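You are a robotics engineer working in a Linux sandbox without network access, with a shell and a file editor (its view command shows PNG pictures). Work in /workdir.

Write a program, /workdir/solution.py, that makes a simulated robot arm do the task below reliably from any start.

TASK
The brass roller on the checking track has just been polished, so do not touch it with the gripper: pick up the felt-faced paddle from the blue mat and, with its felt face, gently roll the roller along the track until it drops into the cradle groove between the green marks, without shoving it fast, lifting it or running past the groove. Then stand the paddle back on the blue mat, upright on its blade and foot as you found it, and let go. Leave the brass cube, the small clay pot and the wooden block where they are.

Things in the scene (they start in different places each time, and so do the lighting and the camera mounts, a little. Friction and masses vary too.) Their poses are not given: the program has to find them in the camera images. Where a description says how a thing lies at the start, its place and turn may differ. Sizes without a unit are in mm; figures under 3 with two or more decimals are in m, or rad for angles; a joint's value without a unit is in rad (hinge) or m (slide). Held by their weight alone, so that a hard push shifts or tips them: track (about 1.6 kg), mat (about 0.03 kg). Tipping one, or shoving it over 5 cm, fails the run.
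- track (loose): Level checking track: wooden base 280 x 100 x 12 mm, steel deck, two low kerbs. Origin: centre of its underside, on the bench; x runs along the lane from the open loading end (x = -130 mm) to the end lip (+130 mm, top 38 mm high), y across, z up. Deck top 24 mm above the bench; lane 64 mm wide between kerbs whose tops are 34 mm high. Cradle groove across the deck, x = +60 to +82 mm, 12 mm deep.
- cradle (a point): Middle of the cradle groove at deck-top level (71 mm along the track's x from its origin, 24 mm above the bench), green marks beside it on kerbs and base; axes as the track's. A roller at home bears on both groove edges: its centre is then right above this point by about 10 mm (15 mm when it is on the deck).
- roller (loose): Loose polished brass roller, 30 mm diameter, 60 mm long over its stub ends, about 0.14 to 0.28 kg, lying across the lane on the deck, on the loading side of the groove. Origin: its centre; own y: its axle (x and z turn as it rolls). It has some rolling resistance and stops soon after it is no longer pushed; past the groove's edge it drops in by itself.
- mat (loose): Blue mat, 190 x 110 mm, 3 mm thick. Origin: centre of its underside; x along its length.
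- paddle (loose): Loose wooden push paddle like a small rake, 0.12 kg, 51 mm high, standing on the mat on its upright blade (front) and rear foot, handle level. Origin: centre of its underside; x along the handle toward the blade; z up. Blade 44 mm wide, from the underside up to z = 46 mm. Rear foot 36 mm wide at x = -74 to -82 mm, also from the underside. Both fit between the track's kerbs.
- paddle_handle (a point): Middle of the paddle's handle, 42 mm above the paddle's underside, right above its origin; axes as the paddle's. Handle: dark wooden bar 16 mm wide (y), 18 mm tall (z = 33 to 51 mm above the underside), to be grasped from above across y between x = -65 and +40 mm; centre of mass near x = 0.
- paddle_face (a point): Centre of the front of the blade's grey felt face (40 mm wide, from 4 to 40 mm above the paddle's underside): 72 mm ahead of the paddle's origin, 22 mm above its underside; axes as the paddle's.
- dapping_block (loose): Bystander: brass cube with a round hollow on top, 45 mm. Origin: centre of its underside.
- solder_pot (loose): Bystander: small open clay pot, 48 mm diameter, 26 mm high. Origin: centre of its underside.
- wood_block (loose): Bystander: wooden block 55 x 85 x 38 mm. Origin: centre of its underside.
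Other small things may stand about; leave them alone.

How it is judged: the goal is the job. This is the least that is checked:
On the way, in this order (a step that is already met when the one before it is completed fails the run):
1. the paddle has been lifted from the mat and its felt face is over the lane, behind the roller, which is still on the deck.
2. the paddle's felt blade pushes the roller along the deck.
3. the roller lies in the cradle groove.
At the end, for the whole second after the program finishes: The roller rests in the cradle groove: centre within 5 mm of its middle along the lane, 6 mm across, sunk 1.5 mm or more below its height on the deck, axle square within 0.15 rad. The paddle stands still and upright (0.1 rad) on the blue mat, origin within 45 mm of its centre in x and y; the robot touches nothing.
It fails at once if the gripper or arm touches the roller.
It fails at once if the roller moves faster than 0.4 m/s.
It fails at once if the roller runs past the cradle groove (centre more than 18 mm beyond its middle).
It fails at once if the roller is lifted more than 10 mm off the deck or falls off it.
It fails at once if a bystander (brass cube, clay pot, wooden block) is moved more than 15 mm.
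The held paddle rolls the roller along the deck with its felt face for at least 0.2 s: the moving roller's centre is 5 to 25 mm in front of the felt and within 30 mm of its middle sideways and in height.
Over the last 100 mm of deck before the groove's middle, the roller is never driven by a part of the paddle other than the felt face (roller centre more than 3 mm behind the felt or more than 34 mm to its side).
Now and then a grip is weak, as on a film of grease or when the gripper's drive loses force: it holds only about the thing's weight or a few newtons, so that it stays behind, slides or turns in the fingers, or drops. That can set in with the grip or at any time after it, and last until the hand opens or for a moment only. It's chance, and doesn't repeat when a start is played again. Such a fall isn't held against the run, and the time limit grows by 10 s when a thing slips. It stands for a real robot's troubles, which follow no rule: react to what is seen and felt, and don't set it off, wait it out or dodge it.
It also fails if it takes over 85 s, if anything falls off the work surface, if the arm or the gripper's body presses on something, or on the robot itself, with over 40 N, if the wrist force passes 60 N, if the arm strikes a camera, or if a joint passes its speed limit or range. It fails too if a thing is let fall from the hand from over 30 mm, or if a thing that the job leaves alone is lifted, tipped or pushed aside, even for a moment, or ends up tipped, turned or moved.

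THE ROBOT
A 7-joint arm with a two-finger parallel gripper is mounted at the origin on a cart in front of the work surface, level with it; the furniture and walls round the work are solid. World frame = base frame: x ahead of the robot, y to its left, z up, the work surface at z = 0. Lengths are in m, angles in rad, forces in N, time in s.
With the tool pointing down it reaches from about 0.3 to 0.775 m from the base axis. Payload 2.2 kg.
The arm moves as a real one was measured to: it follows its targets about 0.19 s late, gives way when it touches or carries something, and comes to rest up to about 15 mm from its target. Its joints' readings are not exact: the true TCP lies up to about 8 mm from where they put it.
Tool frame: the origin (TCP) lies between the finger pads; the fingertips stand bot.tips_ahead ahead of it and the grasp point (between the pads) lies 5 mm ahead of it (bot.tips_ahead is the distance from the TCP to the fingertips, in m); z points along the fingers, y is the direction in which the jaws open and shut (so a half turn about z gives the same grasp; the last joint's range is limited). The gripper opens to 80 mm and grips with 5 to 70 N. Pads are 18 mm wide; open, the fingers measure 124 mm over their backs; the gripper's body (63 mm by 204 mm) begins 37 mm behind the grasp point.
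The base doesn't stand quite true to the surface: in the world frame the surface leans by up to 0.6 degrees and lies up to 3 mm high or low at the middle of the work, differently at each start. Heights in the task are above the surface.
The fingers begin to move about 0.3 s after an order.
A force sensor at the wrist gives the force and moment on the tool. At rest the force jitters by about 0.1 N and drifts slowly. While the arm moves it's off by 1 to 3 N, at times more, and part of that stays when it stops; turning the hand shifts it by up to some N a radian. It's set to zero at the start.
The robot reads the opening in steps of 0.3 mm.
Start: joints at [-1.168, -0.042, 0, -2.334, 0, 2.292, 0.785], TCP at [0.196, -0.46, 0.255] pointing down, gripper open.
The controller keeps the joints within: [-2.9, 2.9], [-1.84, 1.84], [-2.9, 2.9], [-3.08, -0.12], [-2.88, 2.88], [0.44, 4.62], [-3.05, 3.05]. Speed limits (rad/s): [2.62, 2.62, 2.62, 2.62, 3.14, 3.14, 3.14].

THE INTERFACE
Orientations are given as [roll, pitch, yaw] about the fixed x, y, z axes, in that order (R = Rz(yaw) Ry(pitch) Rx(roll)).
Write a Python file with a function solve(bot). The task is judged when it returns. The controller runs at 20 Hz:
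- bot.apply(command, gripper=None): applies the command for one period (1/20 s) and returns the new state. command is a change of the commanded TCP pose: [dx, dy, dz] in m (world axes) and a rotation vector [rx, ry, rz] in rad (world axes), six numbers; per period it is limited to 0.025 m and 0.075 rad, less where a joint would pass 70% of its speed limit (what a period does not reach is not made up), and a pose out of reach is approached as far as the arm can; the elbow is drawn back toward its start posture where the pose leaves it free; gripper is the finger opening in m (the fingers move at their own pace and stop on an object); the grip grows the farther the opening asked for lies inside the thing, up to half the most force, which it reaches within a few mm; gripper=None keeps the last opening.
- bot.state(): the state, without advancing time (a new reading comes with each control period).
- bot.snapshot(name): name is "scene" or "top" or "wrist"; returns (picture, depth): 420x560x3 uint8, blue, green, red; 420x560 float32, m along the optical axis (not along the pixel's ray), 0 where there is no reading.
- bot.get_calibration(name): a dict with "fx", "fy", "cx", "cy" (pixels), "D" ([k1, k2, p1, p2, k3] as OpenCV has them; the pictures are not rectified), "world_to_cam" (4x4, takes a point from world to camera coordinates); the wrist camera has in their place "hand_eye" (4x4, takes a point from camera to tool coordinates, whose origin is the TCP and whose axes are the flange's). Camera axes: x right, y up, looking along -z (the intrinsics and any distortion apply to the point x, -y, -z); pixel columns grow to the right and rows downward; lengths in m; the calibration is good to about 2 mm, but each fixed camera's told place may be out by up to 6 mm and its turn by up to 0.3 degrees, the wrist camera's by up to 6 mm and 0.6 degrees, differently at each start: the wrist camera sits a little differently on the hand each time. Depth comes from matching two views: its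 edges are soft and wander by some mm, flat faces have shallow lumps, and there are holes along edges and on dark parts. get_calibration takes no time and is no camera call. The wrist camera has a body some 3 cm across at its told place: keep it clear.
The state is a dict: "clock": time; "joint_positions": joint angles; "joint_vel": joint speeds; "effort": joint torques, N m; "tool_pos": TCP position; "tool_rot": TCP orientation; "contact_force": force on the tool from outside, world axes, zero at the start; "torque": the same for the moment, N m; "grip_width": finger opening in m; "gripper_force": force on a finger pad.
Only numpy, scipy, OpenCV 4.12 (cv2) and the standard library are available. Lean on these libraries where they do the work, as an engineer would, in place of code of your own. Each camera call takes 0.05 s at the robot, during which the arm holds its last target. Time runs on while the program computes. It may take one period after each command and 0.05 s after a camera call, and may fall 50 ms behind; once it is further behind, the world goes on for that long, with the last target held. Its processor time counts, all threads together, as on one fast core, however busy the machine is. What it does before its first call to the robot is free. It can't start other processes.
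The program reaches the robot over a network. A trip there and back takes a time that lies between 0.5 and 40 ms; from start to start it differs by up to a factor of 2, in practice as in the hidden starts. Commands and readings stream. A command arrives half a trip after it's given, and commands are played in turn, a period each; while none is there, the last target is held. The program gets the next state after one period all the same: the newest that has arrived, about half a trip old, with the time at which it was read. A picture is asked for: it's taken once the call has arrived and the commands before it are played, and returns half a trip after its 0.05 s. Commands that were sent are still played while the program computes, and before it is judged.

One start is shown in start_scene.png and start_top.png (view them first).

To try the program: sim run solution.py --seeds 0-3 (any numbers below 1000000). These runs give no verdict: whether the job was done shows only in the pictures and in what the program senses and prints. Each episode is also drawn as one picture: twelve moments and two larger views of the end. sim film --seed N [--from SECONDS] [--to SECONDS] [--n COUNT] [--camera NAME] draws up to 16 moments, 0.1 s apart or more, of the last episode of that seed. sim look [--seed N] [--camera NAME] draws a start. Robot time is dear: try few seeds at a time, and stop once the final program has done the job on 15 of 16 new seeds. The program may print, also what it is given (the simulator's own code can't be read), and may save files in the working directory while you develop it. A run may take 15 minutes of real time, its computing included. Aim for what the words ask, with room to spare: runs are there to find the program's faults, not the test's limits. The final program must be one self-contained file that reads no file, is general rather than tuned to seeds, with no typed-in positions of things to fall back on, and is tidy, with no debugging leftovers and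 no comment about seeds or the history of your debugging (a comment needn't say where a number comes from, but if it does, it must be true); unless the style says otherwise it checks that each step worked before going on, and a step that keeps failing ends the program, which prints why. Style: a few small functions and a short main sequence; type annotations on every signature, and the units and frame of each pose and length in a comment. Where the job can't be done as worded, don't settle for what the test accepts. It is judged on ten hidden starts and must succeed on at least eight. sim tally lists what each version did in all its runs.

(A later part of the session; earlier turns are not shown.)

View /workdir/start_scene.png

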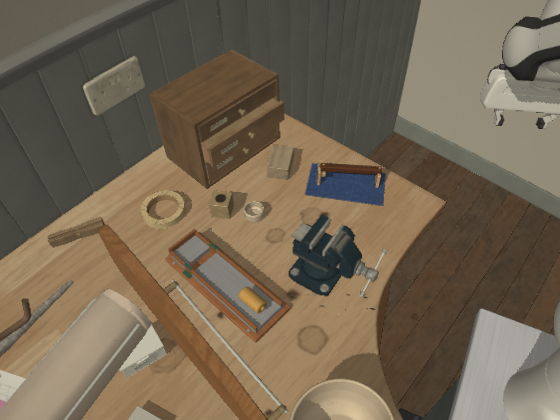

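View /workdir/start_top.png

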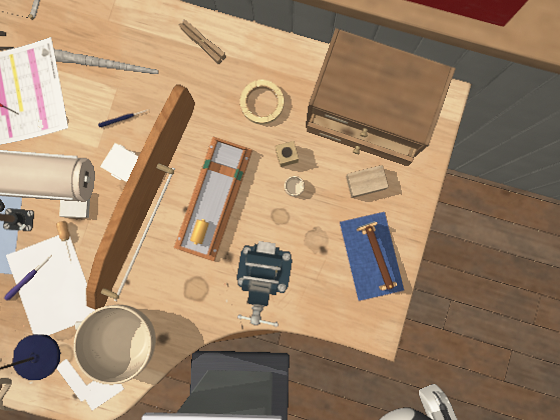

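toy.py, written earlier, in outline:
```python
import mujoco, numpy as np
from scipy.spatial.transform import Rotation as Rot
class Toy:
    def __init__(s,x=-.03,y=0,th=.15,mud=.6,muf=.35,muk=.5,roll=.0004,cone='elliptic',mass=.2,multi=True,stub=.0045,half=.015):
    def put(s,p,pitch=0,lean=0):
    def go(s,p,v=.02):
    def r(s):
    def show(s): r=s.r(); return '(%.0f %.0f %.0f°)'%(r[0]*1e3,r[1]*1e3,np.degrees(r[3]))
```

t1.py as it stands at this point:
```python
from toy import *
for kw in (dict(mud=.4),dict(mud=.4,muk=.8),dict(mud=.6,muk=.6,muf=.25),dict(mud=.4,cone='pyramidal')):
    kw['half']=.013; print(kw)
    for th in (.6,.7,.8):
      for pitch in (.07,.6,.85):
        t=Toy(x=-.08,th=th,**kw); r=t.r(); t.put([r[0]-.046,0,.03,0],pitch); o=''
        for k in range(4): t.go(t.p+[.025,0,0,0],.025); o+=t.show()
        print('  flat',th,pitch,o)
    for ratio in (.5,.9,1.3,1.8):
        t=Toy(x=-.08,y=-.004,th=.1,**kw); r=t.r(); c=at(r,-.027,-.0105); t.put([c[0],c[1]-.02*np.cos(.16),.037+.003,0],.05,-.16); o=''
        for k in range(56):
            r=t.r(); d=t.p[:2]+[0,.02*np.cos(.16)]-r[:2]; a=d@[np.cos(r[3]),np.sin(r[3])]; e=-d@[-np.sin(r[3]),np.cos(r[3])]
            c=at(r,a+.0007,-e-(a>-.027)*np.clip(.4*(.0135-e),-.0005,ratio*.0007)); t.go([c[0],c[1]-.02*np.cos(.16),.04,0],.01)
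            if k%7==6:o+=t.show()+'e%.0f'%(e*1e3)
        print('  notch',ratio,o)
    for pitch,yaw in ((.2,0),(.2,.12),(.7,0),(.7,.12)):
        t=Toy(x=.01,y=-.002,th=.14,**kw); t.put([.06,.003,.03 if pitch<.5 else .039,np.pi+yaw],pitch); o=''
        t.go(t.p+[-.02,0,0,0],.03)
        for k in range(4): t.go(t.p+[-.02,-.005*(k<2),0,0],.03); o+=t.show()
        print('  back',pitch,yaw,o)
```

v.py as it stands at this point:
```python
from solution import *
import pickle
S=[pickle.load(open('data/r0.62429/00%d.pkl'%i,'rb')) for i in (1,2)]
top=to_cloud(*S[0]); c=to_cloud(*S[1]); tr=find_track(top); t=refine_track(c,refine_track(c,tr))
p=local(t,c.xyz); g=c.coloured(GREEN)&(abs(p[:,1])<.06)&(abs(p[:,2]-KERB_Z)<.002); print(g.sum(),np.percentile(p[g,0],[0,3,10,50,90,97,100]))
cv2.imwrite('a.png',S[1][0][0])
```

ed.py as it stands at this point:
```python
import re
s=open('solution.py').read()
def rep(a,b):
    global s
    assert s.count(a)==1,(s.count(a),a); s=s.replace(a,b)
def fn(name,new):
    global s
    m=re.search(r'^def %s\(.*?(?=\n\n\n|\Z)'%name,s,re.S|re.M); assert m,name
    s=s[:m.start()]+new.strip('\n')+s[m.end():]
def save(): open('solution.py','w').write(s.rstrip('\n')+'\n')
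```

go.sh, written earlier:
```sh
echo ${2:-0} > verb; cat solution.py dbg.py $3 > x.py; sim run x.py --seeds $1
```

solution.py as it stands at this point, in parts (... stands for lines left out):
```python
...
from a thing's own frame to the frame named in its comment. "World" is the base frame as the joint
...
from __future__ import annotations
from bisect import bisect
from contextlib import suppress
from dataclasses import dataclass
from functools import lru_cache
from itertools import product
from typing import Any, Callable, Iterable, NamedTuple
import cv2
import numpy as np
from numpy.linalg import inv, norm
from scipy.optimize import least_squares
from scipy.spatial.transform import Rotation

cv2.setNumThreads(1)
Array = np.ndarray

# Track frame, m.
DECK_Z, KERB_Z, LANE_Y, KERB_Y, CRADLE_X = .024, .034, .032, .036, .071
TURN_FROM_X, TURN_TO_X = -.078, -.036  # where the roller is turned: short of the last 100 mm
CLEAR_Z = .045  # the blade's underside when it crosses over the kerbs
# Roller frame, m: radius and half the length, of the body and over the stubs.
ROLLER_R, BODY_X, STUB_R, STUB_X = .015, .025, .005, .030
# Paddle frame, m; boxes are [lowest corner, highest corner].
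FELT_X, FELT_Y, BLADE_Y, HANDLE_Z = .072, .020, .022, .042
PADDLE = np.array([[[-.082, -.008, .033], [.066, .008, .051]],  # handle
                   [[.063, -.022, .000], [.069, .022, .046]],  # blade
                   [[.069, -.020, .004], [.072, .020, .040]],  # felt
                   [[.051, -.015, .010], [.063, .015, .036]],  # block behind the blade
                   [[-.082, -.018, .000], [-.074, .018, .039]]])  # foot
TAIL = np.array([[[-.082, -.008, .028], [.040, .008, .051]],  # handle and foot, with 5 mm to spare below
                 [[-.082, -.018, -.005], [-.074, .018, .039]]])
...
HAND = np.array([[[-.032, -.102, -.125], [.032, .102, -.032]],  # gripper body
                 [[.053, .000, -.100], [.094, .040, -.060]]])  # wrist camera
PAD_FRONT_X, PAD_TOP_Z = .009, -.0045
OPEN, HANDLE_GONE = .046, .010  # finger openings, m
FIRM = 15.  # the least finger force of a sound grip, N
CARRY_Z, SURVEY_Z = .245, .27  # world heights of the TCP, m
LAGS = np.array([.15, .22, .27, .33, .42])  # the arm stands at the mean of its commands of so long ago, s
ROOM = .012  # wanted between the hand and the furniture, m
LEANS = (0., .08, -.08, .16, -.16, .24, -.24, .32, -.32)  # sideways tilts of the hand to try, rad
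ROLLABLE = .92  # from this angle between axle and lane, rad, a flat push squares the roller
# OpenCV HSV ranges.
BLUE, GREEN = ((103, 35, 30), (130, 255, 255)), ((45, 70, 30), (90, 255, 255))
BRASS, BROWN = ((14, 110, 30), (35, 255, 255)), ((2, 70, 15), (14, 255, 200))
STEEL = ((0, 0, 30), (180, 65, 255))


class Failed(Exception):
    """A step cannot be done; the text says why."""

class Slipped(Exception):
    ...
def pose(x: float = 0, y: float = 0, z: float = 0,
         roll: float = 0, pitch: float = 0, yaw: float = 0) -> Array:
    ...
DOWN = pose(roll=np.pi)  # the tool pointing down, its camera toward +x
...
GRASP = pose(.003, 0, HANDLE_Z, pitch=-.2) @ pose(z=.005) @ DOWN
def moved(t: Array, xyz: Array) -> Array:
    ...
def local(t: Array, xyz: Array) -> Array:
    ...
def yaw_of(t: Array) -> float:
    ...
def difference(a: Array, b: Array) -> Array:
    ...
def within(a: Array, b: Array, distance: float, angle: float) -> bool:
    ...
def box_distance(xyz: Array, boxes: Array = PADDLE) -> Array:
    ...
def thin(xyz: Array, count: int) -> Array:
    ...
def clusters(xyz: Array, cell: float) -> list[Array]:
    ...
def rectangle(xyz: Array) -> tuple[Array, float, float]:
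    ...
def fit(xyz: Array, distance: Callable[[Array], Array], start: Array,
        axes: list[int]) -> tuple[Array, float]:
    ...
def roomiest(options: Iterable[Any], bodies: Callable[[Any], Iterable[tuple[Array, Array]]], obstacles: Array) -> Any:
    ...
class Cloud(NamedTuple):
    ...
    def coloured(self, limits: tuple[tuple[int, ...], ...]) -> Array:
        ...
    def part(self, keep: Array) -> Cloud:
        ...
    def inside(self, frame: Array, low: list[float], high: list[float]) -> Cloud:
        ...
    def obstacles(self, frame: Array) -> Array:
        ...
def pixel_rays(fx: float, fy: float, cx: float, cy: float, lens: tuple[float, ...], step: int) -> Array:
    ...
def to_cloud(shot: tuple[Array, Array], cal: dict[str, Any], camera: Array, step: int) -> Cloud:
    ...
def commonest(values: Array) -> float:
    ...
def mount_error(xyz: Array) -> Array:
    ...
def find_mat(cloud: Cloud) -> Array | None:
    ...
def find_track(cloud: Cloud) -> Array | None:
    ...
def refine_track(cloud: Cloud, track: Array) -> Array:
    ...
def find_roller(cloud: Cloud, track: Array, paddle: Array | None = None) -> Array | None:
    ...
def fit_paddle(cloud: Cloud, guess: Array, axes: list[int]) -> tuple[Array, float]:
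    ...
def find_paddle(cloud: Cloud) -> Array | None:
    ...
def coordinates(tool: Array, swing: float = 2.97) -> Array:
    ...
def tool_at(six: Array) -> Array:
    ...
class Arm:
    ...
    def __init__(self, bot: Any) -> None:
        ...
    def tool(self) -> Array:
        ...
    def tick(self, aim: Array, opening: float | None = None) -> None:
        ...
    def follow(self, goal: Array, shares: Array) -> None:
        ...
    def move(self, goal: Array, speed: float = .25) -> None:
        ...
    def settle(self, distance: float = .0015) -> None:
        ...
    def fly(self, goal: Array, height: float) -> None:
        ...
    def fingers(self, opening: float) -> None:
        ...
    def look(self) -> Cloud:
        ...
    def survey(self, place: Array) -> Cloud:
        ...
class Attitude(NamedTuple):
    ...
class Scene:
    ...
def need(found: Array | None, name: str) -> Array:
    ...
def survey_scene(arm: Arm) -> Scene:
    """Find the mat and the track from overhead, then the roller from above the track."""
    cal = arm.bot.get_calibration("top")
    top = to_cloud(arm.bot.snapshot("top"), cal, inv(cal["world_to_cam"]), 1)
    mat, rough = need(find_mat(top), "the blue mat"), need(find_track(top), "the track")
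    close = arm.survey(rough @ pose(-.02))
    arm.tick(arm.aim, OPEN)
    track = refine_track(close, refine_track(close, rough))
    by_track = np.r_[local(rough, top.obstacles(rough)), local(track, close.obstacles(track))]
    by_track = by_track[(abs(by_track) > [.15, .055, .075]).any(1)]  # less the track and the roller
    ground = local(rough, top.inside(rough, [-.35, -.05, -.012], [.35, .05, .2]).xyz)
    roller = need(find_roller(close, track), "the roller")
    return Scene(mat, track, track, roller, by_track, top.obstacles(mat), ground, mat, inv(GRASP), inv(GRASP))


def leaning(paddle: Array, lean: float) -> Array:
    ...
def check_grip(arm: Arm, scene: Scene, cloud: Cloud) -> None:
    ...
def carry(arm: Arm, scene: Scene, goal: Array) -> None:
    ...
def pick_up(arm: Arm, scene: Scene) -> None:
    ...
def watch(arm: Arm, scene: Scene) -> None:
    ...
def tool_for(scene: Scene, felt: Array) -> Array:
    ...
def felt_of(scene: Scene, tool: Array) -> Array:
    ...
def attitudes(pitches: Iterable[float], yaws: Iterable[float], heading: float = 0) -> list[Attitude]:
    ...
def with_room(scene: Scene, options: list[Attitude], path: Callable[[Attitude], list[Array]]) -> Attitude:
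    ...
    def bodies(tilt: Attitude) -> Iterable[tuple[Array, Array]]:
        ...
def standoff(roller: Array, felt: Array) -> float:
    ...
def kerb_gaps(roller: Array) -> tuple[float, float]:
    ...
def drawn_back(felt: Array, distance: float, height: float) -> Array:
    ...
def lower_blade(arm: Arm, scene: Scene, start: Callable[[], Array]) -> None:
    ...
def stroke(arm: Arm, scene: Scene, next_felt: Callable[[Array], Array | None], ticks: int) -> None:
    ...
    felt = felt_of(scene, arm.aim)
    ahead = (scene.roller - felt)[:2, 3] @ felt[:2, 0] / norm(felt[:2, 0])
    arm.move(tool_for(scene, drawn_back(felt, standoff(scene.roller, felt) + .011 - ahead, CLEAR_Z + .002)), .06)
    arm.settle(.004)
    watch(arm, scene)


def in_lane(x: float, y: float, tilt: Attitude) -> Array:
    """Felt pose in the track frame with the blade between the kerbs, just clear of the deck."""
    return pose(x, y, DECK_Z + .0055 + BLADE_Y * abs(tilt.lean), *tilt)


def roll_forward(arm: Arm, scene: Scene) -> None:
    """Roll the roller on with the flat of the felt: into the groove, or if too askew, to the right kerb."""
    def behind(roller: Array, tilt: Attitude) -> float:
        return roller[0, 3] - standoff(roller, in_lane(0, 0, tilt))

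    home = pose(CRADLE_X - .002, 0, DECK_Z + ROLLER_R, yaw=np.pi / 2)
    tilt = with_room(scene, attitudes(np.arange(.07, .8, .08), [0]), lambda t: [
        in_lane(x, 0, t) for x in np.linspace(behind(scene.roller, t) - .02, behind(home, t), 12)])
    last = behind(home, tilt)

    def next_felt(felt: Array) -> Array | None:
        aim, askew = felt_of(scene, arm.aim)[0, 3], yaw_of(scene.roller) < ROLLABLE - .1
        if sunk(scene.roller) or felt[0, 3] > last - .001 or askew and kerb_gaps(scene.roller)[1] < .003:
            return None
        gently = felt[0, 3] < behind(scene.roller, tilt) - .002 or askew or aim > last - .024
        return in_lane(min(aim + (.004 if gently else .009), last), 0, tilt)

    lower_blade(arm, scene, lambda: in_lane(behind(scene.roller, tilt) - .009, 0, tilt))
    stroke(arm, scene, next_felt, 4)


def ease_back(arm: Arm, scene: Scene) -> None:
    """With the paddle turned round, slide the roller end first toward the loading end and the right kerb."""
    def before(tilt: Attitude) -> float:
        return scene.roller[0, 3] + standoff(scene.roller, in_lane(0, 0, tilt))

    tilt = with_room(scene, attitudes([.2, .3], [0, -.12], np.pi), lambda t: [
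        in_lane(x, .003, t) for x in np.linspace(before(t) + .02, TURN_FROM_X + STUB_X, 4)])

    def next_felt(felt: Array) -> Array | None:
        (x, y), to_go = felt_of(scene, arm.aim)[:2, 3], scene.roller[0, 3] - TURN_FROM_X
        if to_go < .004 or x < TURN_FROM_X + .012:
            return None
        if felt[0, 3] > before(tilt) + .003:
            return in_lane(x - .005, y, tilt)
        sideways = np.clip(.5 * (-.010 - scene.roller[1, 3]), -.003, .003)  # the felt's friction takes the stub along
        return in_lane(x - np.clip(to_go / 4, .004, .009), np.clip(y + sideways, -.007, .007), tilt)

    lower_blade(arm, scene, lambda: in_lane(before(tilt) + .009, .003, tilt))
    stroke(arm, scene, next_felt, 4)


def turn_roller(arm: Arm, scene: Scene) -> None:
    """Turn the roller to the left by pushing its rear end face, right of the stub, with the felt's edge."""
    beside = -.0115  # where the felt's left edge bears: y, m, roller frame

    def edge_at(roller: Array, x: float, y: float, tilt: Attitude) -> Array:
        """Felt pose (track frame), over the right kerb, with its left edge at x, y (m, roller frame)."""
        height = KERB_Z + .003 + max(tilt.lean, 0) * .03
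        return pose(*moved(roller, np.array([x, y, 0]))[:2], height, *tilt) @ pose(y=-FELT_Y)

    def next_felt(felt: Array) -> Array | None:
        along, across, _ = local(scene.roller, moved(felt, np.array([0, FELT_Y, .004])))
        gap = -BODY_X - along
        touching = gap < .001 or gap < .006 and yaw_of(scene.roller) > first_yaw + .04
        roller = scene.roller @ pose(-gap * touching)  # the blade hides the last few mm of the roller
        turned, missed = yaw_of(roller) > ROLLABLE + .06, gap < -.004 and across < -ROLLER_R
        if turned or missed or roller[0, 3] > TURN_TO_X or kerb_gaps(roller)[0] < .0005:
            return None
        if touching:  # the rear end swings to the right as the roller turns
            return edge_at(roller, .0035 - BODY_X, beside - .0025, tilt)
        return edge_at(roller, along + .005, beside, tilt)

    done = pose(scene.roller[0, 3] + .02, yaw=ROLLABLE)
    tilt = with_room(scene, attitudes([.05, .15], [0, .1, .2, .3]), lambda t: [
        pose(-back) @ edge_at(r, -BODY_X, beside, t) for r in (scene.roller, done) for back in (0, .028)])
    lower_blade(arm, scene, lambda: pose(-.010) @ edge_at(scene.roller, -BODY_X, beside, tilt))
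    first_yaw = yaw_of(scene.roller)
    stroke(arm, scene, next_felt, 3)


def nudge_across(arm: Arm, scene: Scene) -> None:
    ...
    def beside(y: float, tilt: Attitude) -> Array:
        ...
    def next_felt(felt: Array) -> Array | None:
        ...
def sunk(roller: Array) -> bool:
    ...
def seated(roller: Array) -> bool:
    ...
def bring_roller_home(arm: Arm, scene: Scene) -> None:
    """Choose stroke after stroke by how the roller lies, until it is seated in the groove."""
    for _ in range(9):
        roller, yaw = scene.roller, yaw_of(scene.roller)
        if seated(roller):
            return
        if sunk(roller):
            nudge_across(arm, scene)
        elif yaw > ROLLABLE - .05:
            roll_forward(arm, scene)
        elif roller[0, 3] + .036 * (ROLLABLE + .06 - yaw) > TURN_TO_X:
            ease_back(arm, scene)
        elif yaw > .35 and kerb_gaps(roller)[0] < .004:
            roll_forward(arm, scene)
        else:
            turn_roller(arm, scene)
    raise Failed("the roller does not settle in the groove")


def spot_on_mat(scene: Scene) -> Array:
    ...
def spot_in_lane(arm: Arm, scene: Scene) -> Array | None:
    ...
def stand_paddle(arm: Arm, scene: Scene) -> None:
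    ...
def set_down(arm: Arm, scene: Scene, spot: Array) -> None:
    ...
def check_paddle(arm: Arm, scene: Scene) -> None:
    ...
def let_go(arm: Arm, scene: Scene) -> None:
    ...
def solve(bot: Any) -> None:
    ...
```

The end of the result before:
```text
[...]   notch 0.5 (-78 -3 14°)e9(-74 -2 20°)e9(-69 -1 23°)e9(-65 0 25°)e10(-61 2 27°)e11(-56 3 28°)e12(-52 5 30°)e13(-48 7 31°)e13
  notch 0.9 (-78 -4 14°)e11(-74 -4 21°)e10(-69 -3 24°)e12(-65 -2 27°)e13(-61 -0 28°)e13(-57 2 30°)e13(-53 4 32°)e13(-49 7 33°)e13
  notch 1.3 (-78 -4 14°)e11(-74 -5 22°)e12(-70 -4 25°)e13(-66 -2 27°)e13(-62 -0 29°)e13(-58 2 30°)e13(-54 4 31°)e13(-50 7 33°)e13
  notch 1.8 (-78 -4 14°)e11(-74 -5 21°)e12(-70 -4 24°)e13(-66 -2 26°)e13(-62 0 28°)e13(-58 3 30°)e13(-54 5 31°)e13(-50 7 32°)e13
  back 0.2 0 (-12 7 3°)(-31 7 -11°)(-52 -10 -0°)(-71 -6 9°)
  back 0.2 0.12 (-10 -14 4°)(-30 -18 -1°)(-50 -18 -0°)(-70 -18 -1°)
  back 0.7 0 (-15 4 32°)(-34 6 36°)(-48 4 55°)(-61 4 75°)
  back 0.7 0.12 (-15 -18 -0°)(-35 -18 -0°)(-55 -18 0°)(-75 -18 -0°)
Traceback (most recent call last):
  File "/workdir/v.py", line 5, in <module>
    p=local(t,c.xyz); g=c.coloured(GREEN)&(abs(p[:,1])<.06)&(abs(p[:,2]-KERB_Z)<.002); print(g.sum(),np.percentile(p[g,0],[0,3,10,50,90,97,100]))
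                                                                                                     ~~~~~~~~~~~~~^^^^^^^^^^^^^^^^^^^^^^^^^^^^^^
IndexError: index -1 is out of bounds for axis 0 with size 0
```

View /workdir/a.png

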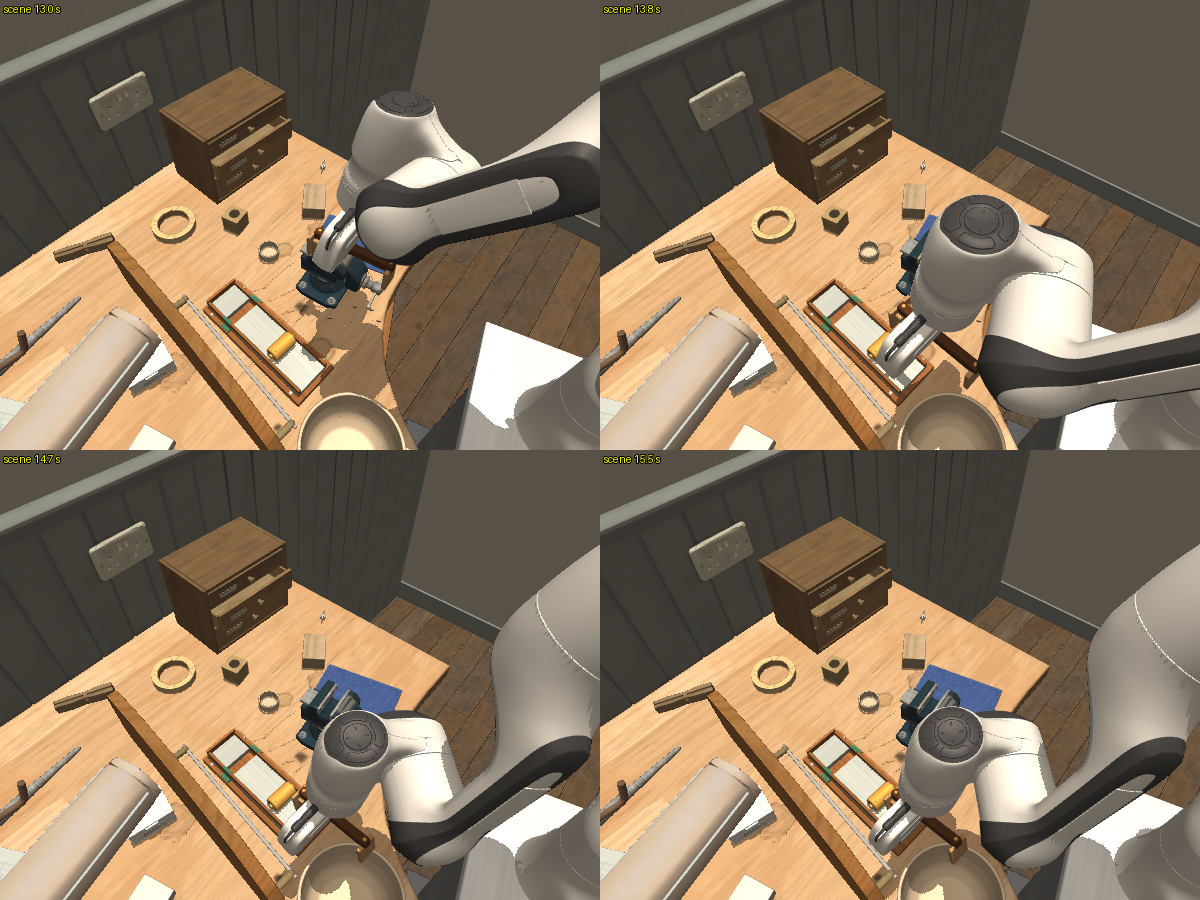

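```bash
cd /workdir; cat > t1.py <<'E'
from toy import *
for kw in (dict(mud=.4),dict(mud=.3,muk=.6,muf=.45),dict(mud=.6,muk=.6,muf=.25)):
    kw['half']=.013; print(kw)
    for th in (.14,.4,.55):
      for pitch,yaw in ((.75,0),(.75,-.3),(.9,0),(1.05,0),(1.05,-.3)):
        t=Toy(x=-.08,y=.003,th=th,**kw); r=t.r(); t.put([r[0]-.05,0,.039+.015*np.sin(pitch)-.018*np.cos(pitch),yaw],pitch); o=''
        for k in range(5): t.go(t.p+[.02,0,0,0],.025); o+=t.show()
        print('  flat',th,pitch,yaw,o)
E
python3 t1.py; python3 -c "
import pickle,cv2
cv2.imwrite('a.png',pickle.load(open('data/r0.62429/002.pkl','rb'))[0][0])"
```

View /workdir/a.png

```text
{'mud': 0.4, 'half': 0.013}
  flat 0.14 0.75 0 (-70 3 9°)(-50 4 12°)(-30 4 16°)(-10 6 22°)(9 7 30°)
  flat 0.14 0.75 -0.3 (-68 4 16°)(-50 7 31°)(-32 6 37°)(-17 -3 44°)(-4 -3 63°)
  flat 0.14 0.9 0 (-69 4 10°)(-49 6 16°)(-30 9 24°)(-10 9 24°)(10 9 23°)
  flat 0.14 1.05 0 (-68 4 9°)(-49 5 12°)(-29 8 17°)(-10 10 21°)(10 11 19°)
  flat 0.14 1.05 -0.3 (-67 4 13°)(-48 8 27°)(-29 8 27°)(-9 8 27°)(10 8 27°)
  flat 0.4 0.75 0 (-71 4 28°)(-52 6 35°)(-32 6 36°)(-12 5 39°)(7 5 44°)
  flat 0.4 0.75 -0.3 (-71 6 34°)(-55 1 42°)(-41 -3 57°)(-28 -4 73°)(-9 -4 73°)
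  flat 0.4 0.9 0 (-71 6 33°)(-52 7 33°)(-32 7 32°)(-11 7 31°)(9 7 31°)
  flat 0.4 1.05 0 (-70 5 28°)(-51 7 30°)(-32 8 27°)(-12 9 25°)(8 9 23°)
  flat 0.4 1.05 -0.3 (-70 6 30°)(-52 7 34°)(-33 7 34°)(-13 7 34°)(6 6 34°)
  flat 0.55 0.75 0 (-72 5 40°)(-53 4 45°)(-36 3 57°)(-18 -3 63°)(-5 -5 79°)
  flat 0.55 0.75 -0.3 (-73 5 40°)(-58 -4 47°)(-47 -4 70°)(-29 -4 73°)(-9 -4 73°)
  flat 0.55 0.9 0 (-72 5 39°)(-53 6 39°)(-33 6 38°)(-12 6 37°)(8 6 36°)
  flat 0.55 1.05 0 (-72 6 38°)(-53 6 34°)(-34 7 32°)(-14 8 29°)(6 8 27°)
  flat 0.55 1.05 -0.3 (-73 6 38°)(-54 6 38°)(-35 6 37°)(-15 6 37°)(4 6 37°)
{'mud': 0.3, 'muk': 0.6, 'muf': 0.45, 'half': 0.013}
  flat 0.14 0.75 0 (-70 4 11°)(-51 8 25°)(-31 7 30°)(-11 7 33°)(8 6 38°)
  flat 0.14 0.75 -0.3 (-69 5 20°)(-50 7 32°)(-33 5 39°)(-18 4 53°)(-5 1 69°)
  flat 0.14 0.9 0 (-69 8 25°)(-50 8 27°)(-30 8 28°)(-10 7 30°)(9 7 32°)
  flat 0.14 1.05 0 (-69 8 21°)(-50 9 24°)(-30 9 24°)(-10 10 23°)(10 10 22°)
  flat 0.14 1.05 -0.3 (-67 5 17°)(-48 8 27°)(-29 8 29°)(-10 7 32°)(9 7 34°)
  flat 0.4 0.75 0 (-72 6 35°)(-52 5 40°)(-34 4 50°)(-20 4 69°)(-8 5 90°)
  flat 0.4 0.75 -0.3 (-71 6 33°)(-54 4 44°)(-40 3 60°)(-27 -0 73°)(-7 -2 73°)
  flat 0.4 0.9 0 (-71 7 34°)(-52 6 36°)(-32 5 39°)(-13 5 42°)(7 5 45°)
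  flat 0.4 1.05 0 (-71 7 33°)(-51 7 32°)(-31 7 31°)(-11 7 30°)(9 8 29°)
  flat 0.4 1.05 -0.3 (-71 7 34°)(-52 6 35°)(-33 6 37°)(-13 5 39°)(6 5 41°)
  flat 0.55 0.75 0 (-73 5 41°)(-55 4 54°)(-42 4 74°)(-28 5 90°)(-8 5 90°)
  flat 0.55 0.75 -0.3 (-73 5 40°)(-58 3 55°)(-46 1 71°)(-27 -2 73°)(-8 -4 73°)
  flat 0.55 0.9 0 (-72 5 40°)(-53 5 43°)(-34 4 49°)(-21 4 73°)(-8 7 90°)
  flat 0.55 1.05 0 (-72 6 38°)(-52 6 37°)(-32 6 35°)(-12 7 34°)(8 7 33°)
  flat 0.55 1.05 -0.3 (-73 5 39°)(-54 5 41°)(-35 5 44°)(-18 4 52°)(-6 4 72°)
{'mud': 0.6, 'muk': 0.6, 'muf': 0.25, 'half': 0.013}
  flat 0.14 0.75 0 (-70 3 8°)(-50 3 9°)(-30 4 10°)(-10 4 10°)(10 5 11°)
  flat 0.14 0.75 -0.3 (-68 2 10°)(-49 1 13°)(-30 0 17°)(-11 -2 21°)(6 -10 20°)
  flat 0.14 0.9 0 (-69 3 8°)(-50 4 9°)(-30 4 9°)(-10 5 9°)(11 6 10°)
  flat 0.14 1.05 0 (-69 3 8°)(-49 4 8°)(-30 5 9°)(-10 6 9°)(10 7 9°)
  flat 0.14 1.05 -0.3 (-68 3 9°)(-48 3 9°)(-28 2 10°)(-8 2 11°)(12 2 11°)
  flat 0.4 0.75 0 (-71 3 24°)(-51 4 26°)(-31 5 29°)(-12 6 33°)(8 4 38°)
  flat 0.4 0.75 -0.3 (-73 -7 24°)(-53 -13 11°)(-34 -18 0°)(-14 -18 0°)(6 -18 0°)
  flat 0.4 0.9 0 (-70 4 24°)(-51 6 25°)(-31 7 26°)(-11 9 25°)(9 9 23°)
  flat 0.4 1.05 0 (-70 4 23°)(-51 6 24°)(-33 8 24°)(-14 9 23°)(5 10 20°)
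  flat 0.4 1.05 -0.3 (-70 3 24°)(-51 4 24°)(-32 5 24°)(-13 6 24°)(6 6 24°)
  flat 0.55 0.75 0 (-72 3 33°)(-52 2 38°)(-32 -5 39°)(-12 -6 38°)(8 -6 37°)
  flat 0.55 0.75 -0.3 (-74 -6 32°)(-53 -12 15°)(-34 -17 2°)(-14 -18 0°)(6 -18 0°)
  flat 0.55 0.9 0 (-72 4 34°)(-53 6 34°)(-33 7 32°)(-13 7 30°)(8 8 27°)
  flat 0.55 1.05 0 (-72 4 32°)(-54 6 33°)(-36 7 31°)(-18 8 28°)(1 9 25°)
  flat 0.55 1.05 -0.3 (-76 -2 31°)(-62 -8 28°)(-44 -9 24°)(-25 -11 17°)(-5 -13 11°)
```

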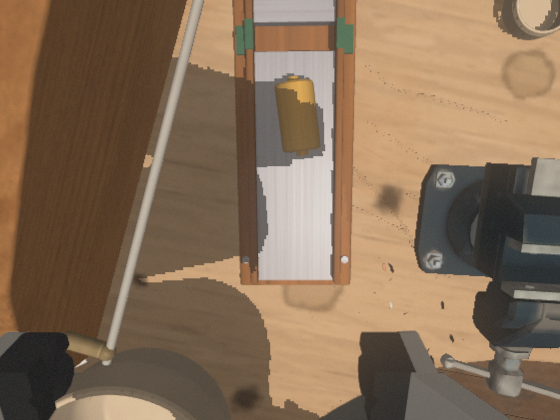

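```bash
cd /workdir; cat > v.py <<'E'
from solution import *
import pickle,glob
def fmt(t): return None if t is None else np.r_[t[:3,3]*1e3, np.degrees(Rotation.from_matrix(t[:3,:3]).as_euler('xyz'))].round(1).tolist()
for d in glob.glob('data/r*'):
    S=[pickle.load(open(d+'/00%d.pkl'%i,'rb')) for i in (1,2)]
    top=to_cloud(*S[0]); c=to_cloud(*S[1]); tr=find_track(top); t=refine_track(c,refine_track(c,tr))
    p=local(t,c.xyz); g=c.coloured(GREEN)&(abs(p[:,1])<.06); print(d,fmt(tr),fmt(t),g.sum(),(np.percentile(p[g,2],[10,50,70,90])*1e3).round(1),np.percentile(c.hsv[g],[10,90],axis=0).T.tolist())
    k=(abs(abs(p[:,1])-.036)<.002)&(abs(p[:,0])<.12); dk=(abs(p[:,1])<.025)&(abs(p[:,0]+.1)<.02)
    print('   kerb z',np.percentile(p[k,2]*1e3,[10,50,90]).round(1),'deck',np.percentile(c.hsv[dk],[10,50,90],axis=0).T.tolist())
E
python3 v.py
```

```text
data/r0.59926 [654.1, 8.5, 11.2, 0.0, 0.0, -16.9] [660.2, -1.9, 6.7, -1.1, -1.2, -16.8] 222 [14.6 28.  33.2 34.3] [[69.0, 71.0], [87.0, 93.0], [156.1, 165.0]]
   kerb z [29.6 33.2 34. ] deck [[25.0, 38.0, 43.0], [12.0, 14.0, 26.80000000000001], [104.0, 107.0, 110.0]]
data/r0.61145 [605.6, 18.9, 0.5, 0.0, 0.0, -21.3] [611.0, 6.5, 8.8, -0.5, -1.6, -21.1] 241 [14.5 21.6 33.2 34.3] [[63.0, 71.0], [78.0, 102.0], [137.0, 147.0]]
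   kerb z [28.3 33.2 34. ] deck [[17.0, 24.0, 30.0], [11.0, 14.0, 19.0], [92.0, 95.0, 97.0]]
data/r0.60988 [573.9, 45.6, 2.5, 0.0, 0.0, -5.2] [577.2, 35.4, 2.3, -1.2, -0.9, -4.7] 178 [14.8 28.5 33.1 34.3] [[67.0, 70.0], [71.0, 79.0], [134.7, 140.0]]
   kerb z [29.4 33.4 34.2] deck [[19.0, 25.0, 30.0], [11.0, 14.0, 17.0], [105.0, 109.0, 167.0]]
data/r0.59258 [651.5, 52.0, -0.1, 0.0, 0.0, -14.9] [666.5, 39.3, 7.7, -0.6, -1.3, -14.7] 239 [14.5 24.5 33.2 34.3] [[66.8, 70.0], [85.0, 96.0], [133.8, 143.0]]
   kerb z [29.4 33.3 34.1] deck [[16.0, 18.0, 21.0], [28.0, 31.0, 34.0], [116.0, 118.0, 121.0]]
data/r0.59847 [621.8, 31.0, 7.0, 0.0, 0.0, -14.8] [634.9, 27.8, 5.6, -1.2, -1.0, -14.9] 207 [14.8 27.  33.1 34.3] [[64.0, 68.0], [71.0, 86.0], [136.0, 144.0]]
   kerb z [30.7 33.4 34.2] deck [[20.0, 26.0, 30.0], [18.0, 23.0, 35.5], [88.0, 92.0, 115.0]]
data/r0.60395 [548.7, 76.2, -0.7, 0.0, 0.0, -18.9] [557.4, 67.7, 4.0, -0.4, -1.5, -18.4] 244 [14.5 25.5 33.4 34.3] [[72.0, 74.0], [96.6, 105.0], [145.0, 157.0]]
   kerb z [ 30.6  33.6 285.6] deck [[42.0, 48.0, 56.0], [7.0, 9.0, 11.0], [133.0, 136.0, 140.0]]
Traceback (most recent call last):
  File "/workdir/v.py", line 7, in <module>
    p=local(t,c.xyz); g=c.coloured(GREEN)&(abs(p[:,1])<.06); print(d,fmt(tr),fmt(t),g.sum(),(np.percentile(p[g,2],[10,50,70,90])*1e3).round(1),np.percentile(c.hsv[g],[10,90],axis=0).T.tolist())
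                                                                                             ~~~~~~~~~~~~~^^^^^^^^^^^^^^^^^^^^^^
IndexError: index -1 is out of bounds for axis 0 with size 0
```

```bash
cd /workdir; python3 - <<'E'
import ed; from ed import *
rep("((45, 70, 30), (90, 255, 255))","((50, 40, 25), (95, 255, 255))")
rep("((2, 70, 15), (14, 255, 200))","((0, 60, 15), (17, 255, 210))")
rep("refine_track(close, refine_track(close, rough))",'refine_track(close, need(find_track(close), "the track from close by"))')
rep("TURN_FROM_X, TURN_TO_X = -.078, -.036","TURN_FROM_X, TURN_TO_X = -.082, -.036")
rep("ROLLABLE = .92  # from this angle between axle and lane, rad, a flat push squares the roller","""# Angles between the roller's axle and the lane, rad: from the first an overhanging felt squares it,
# the second is aimed for with the felt's edge.
ROLLABLE, TURNED = .72, .98""")
rep("attitudes(np.arange(.07, .8, .08), [0]), lambda t: [","attitudes(np.arange(.63 if squaring else .07, .8, .08), [0]), lambda t: [")
rep('''    home = pose(CRADLE_X''','''    squaring = ROLLABLE < yaw_of(scene.roller) < 1.3
    home = pose(CRADLE_X''')
rep("yaw_of(scene.roller) < ROLLABLE - .1\n","yaw_of(scene.roller) < ROLLABLE - .04 * squaring\n")
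rep("or askew and kerb_gaps(scene.roller)[1] < .003:","or askew and (squaring or kerb_gaps(scene.roller)[1] < .003):")
rep("yaw_of(roller) > ROLLABLE + .06, gap","yaw_of(roller) > TURNED, gap")
rep("yaw=ROLLABLE)","yaw=TURNED)")
rep("elif yaw > ROLLABLE - .05:","elif yaw > ROLLABLE:")
rep("roller[0, 3] + .036 * (ROLLABLE + .06 - yaw) > TURN_TO_X","roller[0, 3] + .036 * (ROLLABLE + .1 - yaw) > TURN_TO_X")
fn('in_lane','''
def in_lane(x: float, y: float, tilt: Attitude) -> Array:
    """Felt pose in the track frame with the blade clear of the deck and the roller near the felt's middle."""
    centred = ROLLER_R * (1 + np.sin(tilt.pitch)) - .018 * np.cos(tilt.pitch)
    return pose(x, y, DECK_Z + max(.006 + BLADE_Y * abs(tilt.lean), centred), *tilt)
''')
fn('ease_back','''
def ease_back(arm: Arm, scene: Scene) -> None:
    """With the paddle turned round, slide the roller end first toward the loading end and the right kerb."""
    def before(x: float, tilt: Attitude) -> float:
        return x + standoff(scene.roller, in_lane(0, 0, tilt))

    def next_felt(felt: Array) -> Array | None:
        x, y = felt_of(scene, arm.aim)[:2, 3]
        to_go = x - before(TURN_FROM_X, tilt)
        if to_go < .002:
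            return None
        if x > first - .012:
            return in_lane(x - .005, y, tilt)
        sideways = np.clip(.5 * (-.009 - scene.roller[1, 3]), -.002, .002)  # friction takes the roller along
        slant = tilt.yaw if sideways < 0 else np.pi  # and so does a slanted felt
        return in_lane(x - min(to_go, .009), np.clip(y + sideways, -.007, .007), tilt._replace(yaw=slant))

    options = attitudes([.2, .3, .55, .7], [0], np.pi + .1) + attitudes([.2, .3, .55, .7], [0], np.pi)
    tilt = with_room(scene, options, lambda t: [
        in_lane(before(x, t), 0, t) for x in np.linspace(scene.roller[0, 3] + .02, TURN_FROM_X, 4)])
    lower_blade(arm, scene, lambda: in_lane(before(scene.roller[0, 3], tilt) + .009, 0, tilt))
    first = felt_of(scene, arm.aim)[0, 3]
    stroke(arm, scene, next_felt, 4)
''')
rep("beside = -.0115","beside = -.011")
rep('''            return edge_at(roller, .0035 - BODY_X, beside - .0025, tilt)''','''            return edge_at(roller, .0035 - BODY_X, across - np.clip(1.6 * (across + .0135), 0, .004), tilt)''')
save()
E
cat > v.py <<'E'
from solution import *
import pickle,glob
def fmt(t): return None if t is None else np.r_[t[:3,3]*1e3, np.degrees(Rotation.from_matrix(t[:3,:3]).as_euler('xyz'))].round(1).tolist()
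for d in glob.glob('data/r*'):
    c=to_cloud(*pickle.load(open(d+'/002.pkl','rb'))); t0=find_track(c); t=refine_track(c,t0); print(fmt(t0),fmt(t),fmt(refine_track(c,t)),fmt(find_roller(c,t)))
F=[f'data/s{k}.pkl' for k in range(8)]+['data/t%s.pkl'%l.split()[-1] for l in open('seeds.txt') if l.startswith('seed')]
R={k:[] for k in ('deck','brass','handle','mat','green')}
for f in F:
    d=pickle.load(open(f,'rb')); c=to_cloud(d['top'],d['top_cal'],inv(d['top_cal']['world_to_cam']),1); t=find_track(c); m=find_mat(c)
    g=c.inside(t,[.06,-.05,0],[.08,.05,.05])
    for k,h in (('deck',c.inside(t,[-.12,-.02,.015],[.05,.02,.03]).hsv),('brass',c.inside(t,[-.12,-.02,.045],[.05,.02,.06]).hsv),('handle',c.inside(m,[-.05,-.05,.04],[.05,.05,.06]).hsv),('mat',c.inside(m,[-.09,-.05,-.01],[.09,.05,.01]).hsv),('green',g.hsv[g.coloured(GREEN)])): R[k].append(np.median(h,0))
for k,v in R.items(): print(k,np.nanmin(v,0),np.nanmax(v,0))
E
python3 v.py; bash go.sh 14 1
```

```text
[659.7, -1.9, 7.1, 0.0, 0.0, -16.8] [660.2, -1.8, 6.7, -1.0, -1.2, -16.8] [660.2, -1.9, 6.7, -1.1, -1.2, -16.8] [-68.1, 1.3, 38.4, 0.0, 0.0, 89.0]
[610.5, 6.8, 9.1, 0.0, 0.0, -20.9] [611.0, 6.4, 8.8, -0.6, -1.6, -21.1] [611.0, 6.6, 8.8, -0.4, -1.6, -21.1] [3.5, 0.6, 38.3, 0.0, 0.0, 89.7]
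[576.6, 36.7, 2.3, 0.0, 0.0, -5.0] [576.9, 35.3, 2.3, -1.3, -0.9, -4.7] [576.9, 35.4, 2.3, -1.3, -0.9, -4.7] [9.3, -4.8, 38.7, 0.0, 0.0, 9.1]
[665.9, 39.3, 8.1, 0.0, 0.0, -14.6] [666.5, 39.5, 7.7, -0.5, -1.3, -14.7] [666.4, 39.3, 7.7, -0.6, -1.3, -14.7] [-57.3, -0.5, 38.5, 0.0, 0.0, 90.9]
[634.3, 27.9, 6.0, 0.0, 0.0, -15.0] [634.8, 27.6, 5.7, -1.3, -0.9, -14.9] [634.8, 27.7, 5.6, -1.2, -1.0, -14.9] [-57.7, -1.4, 38.4, 0.0, 0.0, 7.6]
[556.8, 67.8, 4.0, 0.0, 0.0, -18.6] [557.5, 67.6, 4.0, -0.5, -1.5, -18.4] [557.5, 67.6, 4.0, -0.4, -1.5, -18.4] [-47.1, -0.6, 38.5, 0.0, 0.0, 89.6]
[589.3, 53.5, 3.2, 0.0, 0.0, -2.7] [590.0, 53.2, 3.9, -0.8, -1.3, -2.9] [589.9, 53.1, 3.8, -0.9, -1.2, -2.9] [8.5, -1.9, 38.6, 0.0, 0.0, 8.3]
[550.0, 58.3, 0.6, 0.0, 0.0, -22.0] [550.5, 57.7, 0.3, -1.0, -1.4, -21.9] [550.4, 57.7, 0.3, -1.0, -1.3, -21.9] [-63.1, 1.3, 38.6, 0.0, 0.0, 89.5]
deck [  8.   3. 192.] [108.  38. 244.]
brass [ 17. 128. 198.] [ 26. 156. 244.]
handle [ 10. 112.  88.] [ 12. 160. 127.]
mat [109.  66. 101.] [115. 120. 151.]
green [ 61.  67. 105.] [ 73. 104. 160.]
seed 14: ran (66.86 s, 0.38 s of it while the program computed)
  peaks (forces smoothed over 0.04 s; joint_speed as a share of its limit): {'wrist_N': 2.64, 'joint_speed': 0.57}
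  printed:
    survey_scene 0.0-3.6 
      room option 0  -> 21 0ms
    pick_up 3.6-11.1 roller 8.4 -2.0 38.5 8.0 | held 3.0 -0.4 48.1 -0.0 -11.0 0.0 | onmat 4.5 15.9 11.6 -0.1 -1.1 0.3 q [-0.72  0.06 -2.23  0.27]
      room option 31 [-0.32  0.55  3.24] -> 19 68ms
      17.6 r 8.4 -2.0 38.5 8.0? felt 64.0 4.7 73.6 -20.0 30.5 -174.5 cor [ 56.6 -21.3] F [-0.  -0.  -1.8] 21ms
      18.6 r 9.7 -1.5 38.6 6.9 felt 59.8 0.3 44.0 -18.4 31.2 -174.2 cor [ 50.9 -24.5] F [ 0.   0.3 -1.5] 31ms
      19.3 r 8.3 -1.7 38.7 6.7 felt 54.1 0.3 37.3 -18.1 31.4 -174.1 cor [ 46.7 -23.7] F [-0.  -0.1 -1.3] 25ms
      19.6 r 7.9 -1.6 38.6 6.7 felt 53.8 0.1 36.8 -18.1 31.6 -174.2 cor [ 46.7 -24. ] F [-0.2  0.1 -1.1] 27ms
      19.9 r 7.8 -2.0 38.6 7.4 felt 50.7 -0.5 33.2 -18.0 31.8 -174.2 cor [ 43.4 -24.3] F [ 0.2  0.1 -1.1] 35ms
      20.1 r 6.8 -1.9 38.7 7.3 felt 46.5 -0.6 31.9 -18.3 31.4 -174.3 cor [ 40.3 -24. ] F [ 0.4  0.3 -0.8] 30ms
      20.4 r 3.3 -2.0 38.7 7.2 felt 40.5 -0.8 36.4 -18.5 31.7 -174.4 cor [ 37.8 -23.7] F [ 0.6  0.5 -1.1] 30ms
      20.7 r -7.0 -3.2 38.6 5.8 felt 29.3 -2.8 37.8 -18.6 31.8 -174.4 cor [ 37.5 -23.5] F [ 0.7 -0.3 -0.9] 27ms
      21.0 r -17.2 -4.5 38.7 4.1 felt 19.5 -5.3 37.4 -18.5 31.5 -174.3 cor [ 38.4 -23.6] F [ 0.8  0.4 -1.6] 39ms
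      21.3 r -25.8 -5.3 38.6 3.7 felt 10.9 -6.5 37.0 -18.4 31.6 -174.5 cor [ 38.6 -23.8] F [-0.1  0.3 -1.4] 26ms
      21.6 r -35.0 -6.0 38.7 3.8 felt 2.0 -7.1 36.9 -18.5 31.6 -174.5 cor [ 38.8 -23.7] F [ 0.6  0.  -1.1] 33ms
      21.8 r -43.9 -6.7 38.7 5.0 felt -7.2 -7.2 37.0 -18.2 31.4 -174.2 cor [ 38.1 -23.8] F [ 0.7  0.8 -1.6] 29ms
      22.1 r -52.8 -7.1 38.6 5.9 felt -15.9 -6.7 37.0 -18.3 31.5 -174.2 cor [ 38.  -23.7] F [ 1.  -0.  -1.4] 30ms
      22.4 r -62.0 -7.7 38.6 5.7 felt -25.3 -7.2 36.9 -18.6 31.5 -174.4 cor [ 37.8 -23.4] F [ 0.5  0.7 -0.4] 27ms
      22.7 r -71.6 -8.4 38.7 7.0 felt -34.9 -7.2 37.1 -18.4 31.4 -174.3 cor [ 37.5 -23.5] F [ 0.6  0.2 -1.1] 33ms
      23.0 r -79.5 -8.7 38.6 7.3 felt -42.7 -7.0 37.1 -18.2 31.4 -174.2 cor [ 37.5 -23.3] F [ 0.4  0.8 -1.4] 39ms
      23.8 r -83.3 -8.9 38.7 6.8 felt -36.4 -6.9 46.9 -17.8 32.7 -173.9 cor [ 47.8 -23.8] F [ 0.4  0.1 -0.7] 37ms
    ease_back 11.1-23.8 roller -83.3 -8.9 38.7 6.8 | held 2.7 -0.3 48.1 -0.0 -10.9 -0.0 | onmat 12.7 459.8 81.4 -16.4 33.5 -156.0 q [-0.62  0.68 -2.32 -2.94]
      room option 10 [-0.08  0.15  0.  ] -> 12 52ms
      30.0 r -85.7 -9.5 38.3 5.3 felt -128.6 -48.9 73.0 -4.7 8.9 -0.2 cor [-44.  -15.2] F [ 0.   0.  -1.7] 24ms
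      30.9 r -87.7 -10.0 38.4 6.8 felt -127.4 -45.0 45.2 -4.8 9.0 -0.1 cor [-40.7 -10. ] F [-0.4 -0.1 -1.5] 25ms
      31.7 r -88.2 -10.3 38.6 7.3 felt -121.9 -44.7 38.4 -4.7 8.2 -0.1 cor [-35.   -9.7] F [ 0.  -0.2 -1.1] 31ms
      31.9 r -87.9 -10.1 38.6 6.9 felt -120.1 -43.8 37.4 -4.7 8.3 0.0 cor [-33.3  -9.4] F [-0.1  0.3 -1. ] 35ms
      32.1 r -85.8 -9.5 38.6 7.3 felt -114.4 -43.1 39.1 -4.6 7.8 -0.1 cor [-29.7  -9.7] F [ 0.2 -0.  -1.2] 33ms
      32.4 r -84.8 -9.1 38.6 7.5 felt -112.2 -43.1 39.3 -4.7 7.9 -0.3 cor [-28.5 -10.1] F [-0.5  0.5 -0.8] 33ms
      32.6 r -80.3 -5.8 38.6 12.7 felt -107.6 -41.7 39.4 -4.2 7.8 -0.2 cor [-29.7  -9.4] F [-0.1  0.3 -1.1] 41ms
      32.8 r -79.3 -4.7 38.6 16.3 felt -105.5 -41.9 38.6 -4.2 7.9 -0.0 cor [-29.6  -9. ] F [-0.6 -0.2 -1.9] 29ms
      33.0 r -77.1 -4.9 38.6 20.0 felt -102.1 -44.0 38.4 -4.6 8.7 -0.1 cor [-29.6  -9.3] F [ 0.1  0.4 -1.4] 35ms
      33.3 r -75.6 -3.9 38.6 23.3 felt -99.2 -44.9 38.7 -4.7 8.7 -0.0 cor [-29.5  -9.8] F [ 0.1  0.1 -1.1] 36ms
      33.5 r -75.4 -4.2 38.6 25.8 felt -97.1 -46.9 38.4 -4.6 8.7 -0.0 cor [-28.9 -10.9] F [-0.6  0.1 -1.4] 38ms
      33.7 r -73.0 -2.3 38.6 30.3 felt -93.9 -47.1 38.6 -4.5 8.7 0.0 cor [-30.1 -10.8] F [-0.2  0.1 -1.3] 37ms
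      34.0 r -75.8 -3.6 38.6 31.9 felt -90.8 -48.4 38.7 -4.5 8.4 0.0 cor [-25.5 -13.1] F [-0.1 -0.1 -1.3] 29ms
      34.2 r -77.3 -3.6 38.6 35.3 felt -88.2 -48.3 38.8 -4.7 8.6 -0.0 cor [-22.7 -13.9] F [-0.4  0.  -1.3] 30ms
      34.4 r -76.6 -0.9 38.7 38.5 felt -86.3 -46.1 38.7 -4.8 8.7 -0.0 cor [-22.9 -13.7] F [ 0.1 -0.2 -0.8] 33ms
      34.7 r -75.6 0.6 38.6 41.3 felt -84.3 -45.3 38.5 -4.6 8.7 -0.0 cor [-23.2 -13.8] F [-0.2 -0.1 -0.9] 29ms
      34.9 r -74.5 2.9 38.6 43.8 felt -82.9 -43.4 38.4 -4.4 8.7 0.1 cor [-23.9 -13.3] F [-0.  -0.  -0.8] 35ms
      35.1 r -73.9 4.7 38.7 46.5 felt -81.2 -41.6 38.7 -4.6 8.4 0.2 cor [-23.8 -12.9] F [-0.6 -0.5 -1. ] 32ms
      36.3 r -73.0 3.8 38.6 41.7 felt -112.5 -40.9 44.8 -5.0 9.2 0.1 cor [-45.5   7.8] F [ 0.   0.5 -1.2] 39ms
    turn_roller 23.8-36.3 roller -73.0 3.8 38.6 41.7 | held 3.0 -0.4 48.1 -0.0 -10.9 -0.0 | onmat -171.2 363.9 50.5 -5.2 7.8 16.9 q [ 0.05  0.01 -2.7   1.17]
      room option 7 [0.16 0.63 0.  ] -> 13 147ms
      39.0 r -72.0 2.6 38.4 39.4 felt -125.4 6.0 46.9 10.7 36.1 0.9 cor [-23.8  48.5] F [ 0.   0.2 -1.2] 32ms
      40.2 r -70.6 3.5 38.5 41.6 felt -118.5 0.5 34.1 9.5 36.7 0.1 cor [-21.9  41. ] F [-0.1  0.1 -1.4] 32ms
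      40.5 r -70.9 3.6 38.6 42.5 felt -116.6 -0.3 34.2 9.3 36.2 -0.0 cor [-20.3  39.3] F [-0.3  0.2 -0.9] 30ms
      40.8 r -70.5 3.5 38.7 41.5 felt -113.2 -0.5 34.0 9.2 35.8 -0.0 cor [-18.8  36.9] F [ 0.1 -0.4 -1.4] 38ms
      41.0 r -70.5 3.6 38.6 43.0 felt -107.7 -0.3 33.3 8.8 35.5 -0.3 cor [-13.8  33.6] F [-0.4 -0.  -0.6] 44ms
      41.3 r -65.0 -1.4 38.6 43.0 felt -101.0 0.5 32.3 9.2 35.3 -0.1 cor [-9.  37.1] F [-0.3  0.5 -1.2] 46ms
      41.6 r -56.9 -5.6 38.7 41.6 felt -93.2 1.2 32.6 9.3 35.2 0.1 cor [-6.8 40.7] F [-0.4 -0.2 -0.7] 44ms
      41.9 r -49.6 -5.5 38.7 41.8 felt -85.4 0.9 34.0 9.2 35.7 0.1 cor [-6.6 40.1] F [-0.7 -0.2 -1.5] 40ms
      42.2 r -41.1 -5.3 38.8 44.6 felt -76.4 0.7 34.1 9.0 35.9 -0.1 cor [-4.5 39.7] F [-0.8  0.1 -1.4] 30ms
      42.5 r -32.7 -5.1 38.6 48.7 felt -67.7 0.7 33.2 9.1 36.3 0.0 cor [-1.6 39.6] F [-0.5  0.4 -0.8] 44ms
      42.7 r -24.8 -5.3 38.6 54.4 felt -58.1 0.4 33.1 9.3 36.3 0.1 cor [ 3.1 38.1] F [-0.6 -0.7 -1.2] 45ms
      43.0 r -17.6 -4.7 38.8 59.9 felt -49.7 0.6 33.5 8.9 35.9 -0.1 cor [ 7.1 36.4] F [-0.6 -0.6 -0.9] 31ms
      43.3 r -10.7 -4.9 38.8 66.1 felt -41.2 0.6 34.3 9.0 36.0 -0.1 cor [12. 34.] F [-0.2 -0.3 -2. ] 40ms
      43.6 r -4.0 -5.0 38.8 73.4 felt -31.9 -0.1 34.1 9.6 36.1 0.2 cor [16.2 29.6] F [ 0.2  0.3 -1.1] 32ms
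      43.9 r 3.5 -5.8 38.7 78.9 felt -22.5 0.3 33.2 9.4 36.2 0.2 cor [20.4 26.2] F [ 0.2  0.3 -1.4] 40ms
      44.1 r 11.2 -6.2 38.8 81.8 felt -13.5 0.3 33.3 9.4 36.0 0.1 cor [22.4 23.9] F [ 0.3 -0.1 -1.6] 43ms
      44.4 r 18.7 -6.7 38.8 84.5 felt -5.0 0.5 33.8 9.1 36.3 0.0 cor [24.3 21.9] F [-0.   0.3 -1.2] 41ms
      44.7 r 27.3 -7.0 38.8 86.3 felt 4.1 0.7 33.9 9.0 36.3 -0.0 cor [25.5 20.6] F [ 0.1 -0.2 -1.4] 32ms
      45.0 r 36.6 -6.7 38.7 88.3 felt 13.5 0.3 33.3 8.9 36.0 0.8 cor [25.6 20. ] F [-1.3  0.2 -0.8] 33ms
      45.3 r 45.0 -6.9 38.7 88.8 felt 22.0 -0.2 33.6 9.2 36.2 0.8 cor [25.5 19.6] F [-0.2 -0.2 -1.2] 39ms
      45.5 r 52.7 -7.1 38.7 89.3 felt 30.2 -1.2 33.6 8.9 36.1 -0.1 cor [24.9 18.6] F [-0.1 -0.  -0.7] 40ms
      45.8 r 57.4 -7.1 38.5 89.5 felt 34.4 -0.7 32.4 9.1 36.2 -0.1 cor [25.3 19. ] F [ 0.2  0.2 -0.9] 50ms
      46.1 r 70.4 -4.8 35.9 93.3 felt 42.5 -0.8 33.2 9.2 36.1 -0.0 cor [24.4 22.3] F [-0.1  0.5 -1.1] 34ms
      47.2 r 70.2 -4.8 36.0 81.0 felt 37.8 0.6 47.9 9.2 36.3 0.1 cor [19.8 31.7] F [-0.1 -0.1 -1. ] 29ms
    roll_forward 36.3-47.2 roller 70.2 -4.8 36.0 81.0 | held 2.7 -0.3 48.1 -0.0 -11.0 -0.0 | onmat -28.9 442.7 82.8 7.1 35.2 14.7 q [-0.02  0.06 -1.67  0.88]
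      room option 0 [0.   0.6  1.57] -> 26 4ms
      51.8 r 70.2 -4.8 36.0 81.0? felt 69.5 -57.1 72.9 -0.2 34.7 90.0 cor [-52.7  12.7] F [-0.1  0.2 -1.3] 22ms
      52.6 r 66.0 -7.0 37.0 89.3 felt 70.1 -51.6 47.4 0.1 34.4 90.3 cor [-42.6  15.4] F [ 0.3  0.6 -1.3] 35ms
      53.5 r 65.8 -5.8 36.5 89.3 felt 70.1 -44.2 37.5 0.1 33.7 90.0 cor [-36.3  15.3] F [-0.  -0.1 -1.2] 27ms
      53.8 r 66.0 -4.7 36.5 89.2 felt 71.6 -45.0 38.2 -0.1 34.3 89.6 cor [-38.1  13.8] F [-0.1  0.1 -1.1] 32ms
      54.0 r 65.7 -5.3 36.4 90.0 felt 71.6 -41.4 38.8 -0.2 34.2 90.0 cor [-33.9  14. ] F [ 0.2 -0.1 -1.1] 27ms
      54.3 r 65.7 -4.3 36.3 89.3 felt 71.5 -40.3 38.5 -0.2 34.6 89.8 cor [-33.9  13.8] F [-0.  -0.  -1.5] 28ms
      54.6 r 65.9 -3.2 36.1 89.1 felt 71.5 -38.9 38.1 -0.3 34.6 89.7 cor [-33.6  13.9] F [-0.3 -0.3 -0.9] 31ms
      54.9 r 67.3 -2.7 33.7 90.0 felt 71.4 -36.6 38.2 -0.3 34.0 89.6 cor [-31.6  15.8] F [ 0.1 -0.5 -0.9] 30ms
      56.4 r 70.5 -5.7 33.7 91.1 felt 78.5 -44.2 46.8 -0.4 34.0 89.9 cor [-36.1  12.7] F [ 0.5  0.1 -1.3] 27ms
    nudge_across 47.2-56.4 roller 70.5 -5.7 33.7 91.1 | held 2.6 -0.5 48.1 -0.0 -11.0 -0.0 | onmat 94.6 376.0 84.4 -1.6 35.3 106.2 q [ 0.22 -0.19 -1.75 -0.38]
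      room option 0  -> 23 0ms
    stand_paddle 56.4-64.7 roller 70.5 -5.7 33.7 91.1 | held 2.6 -0.2 48.1 -0.0 -11.0 -0.0 | onmat 5.0 -0.0 0.0 0.0 0.0 -0.0 q [-0.72  0.03 -2.18  0.26]
    check_paddle 64.7-65.5 roller 70.5 -5.7 33.7 91.1 | held 2.6 -0.2 48.1 -0.0 -11.0 -0.0 | onmat 6.2 -5.2 0.4 -2.2 -0.5 -0.5 q [-0.73  0.03 -2.21  0.31]
    Done: the roller is in the cradle and the paddle stands on the mat.
    key 0.62429
seed 14 drawn, picture: /workdir/pics/film_55_14.png
1 run
```

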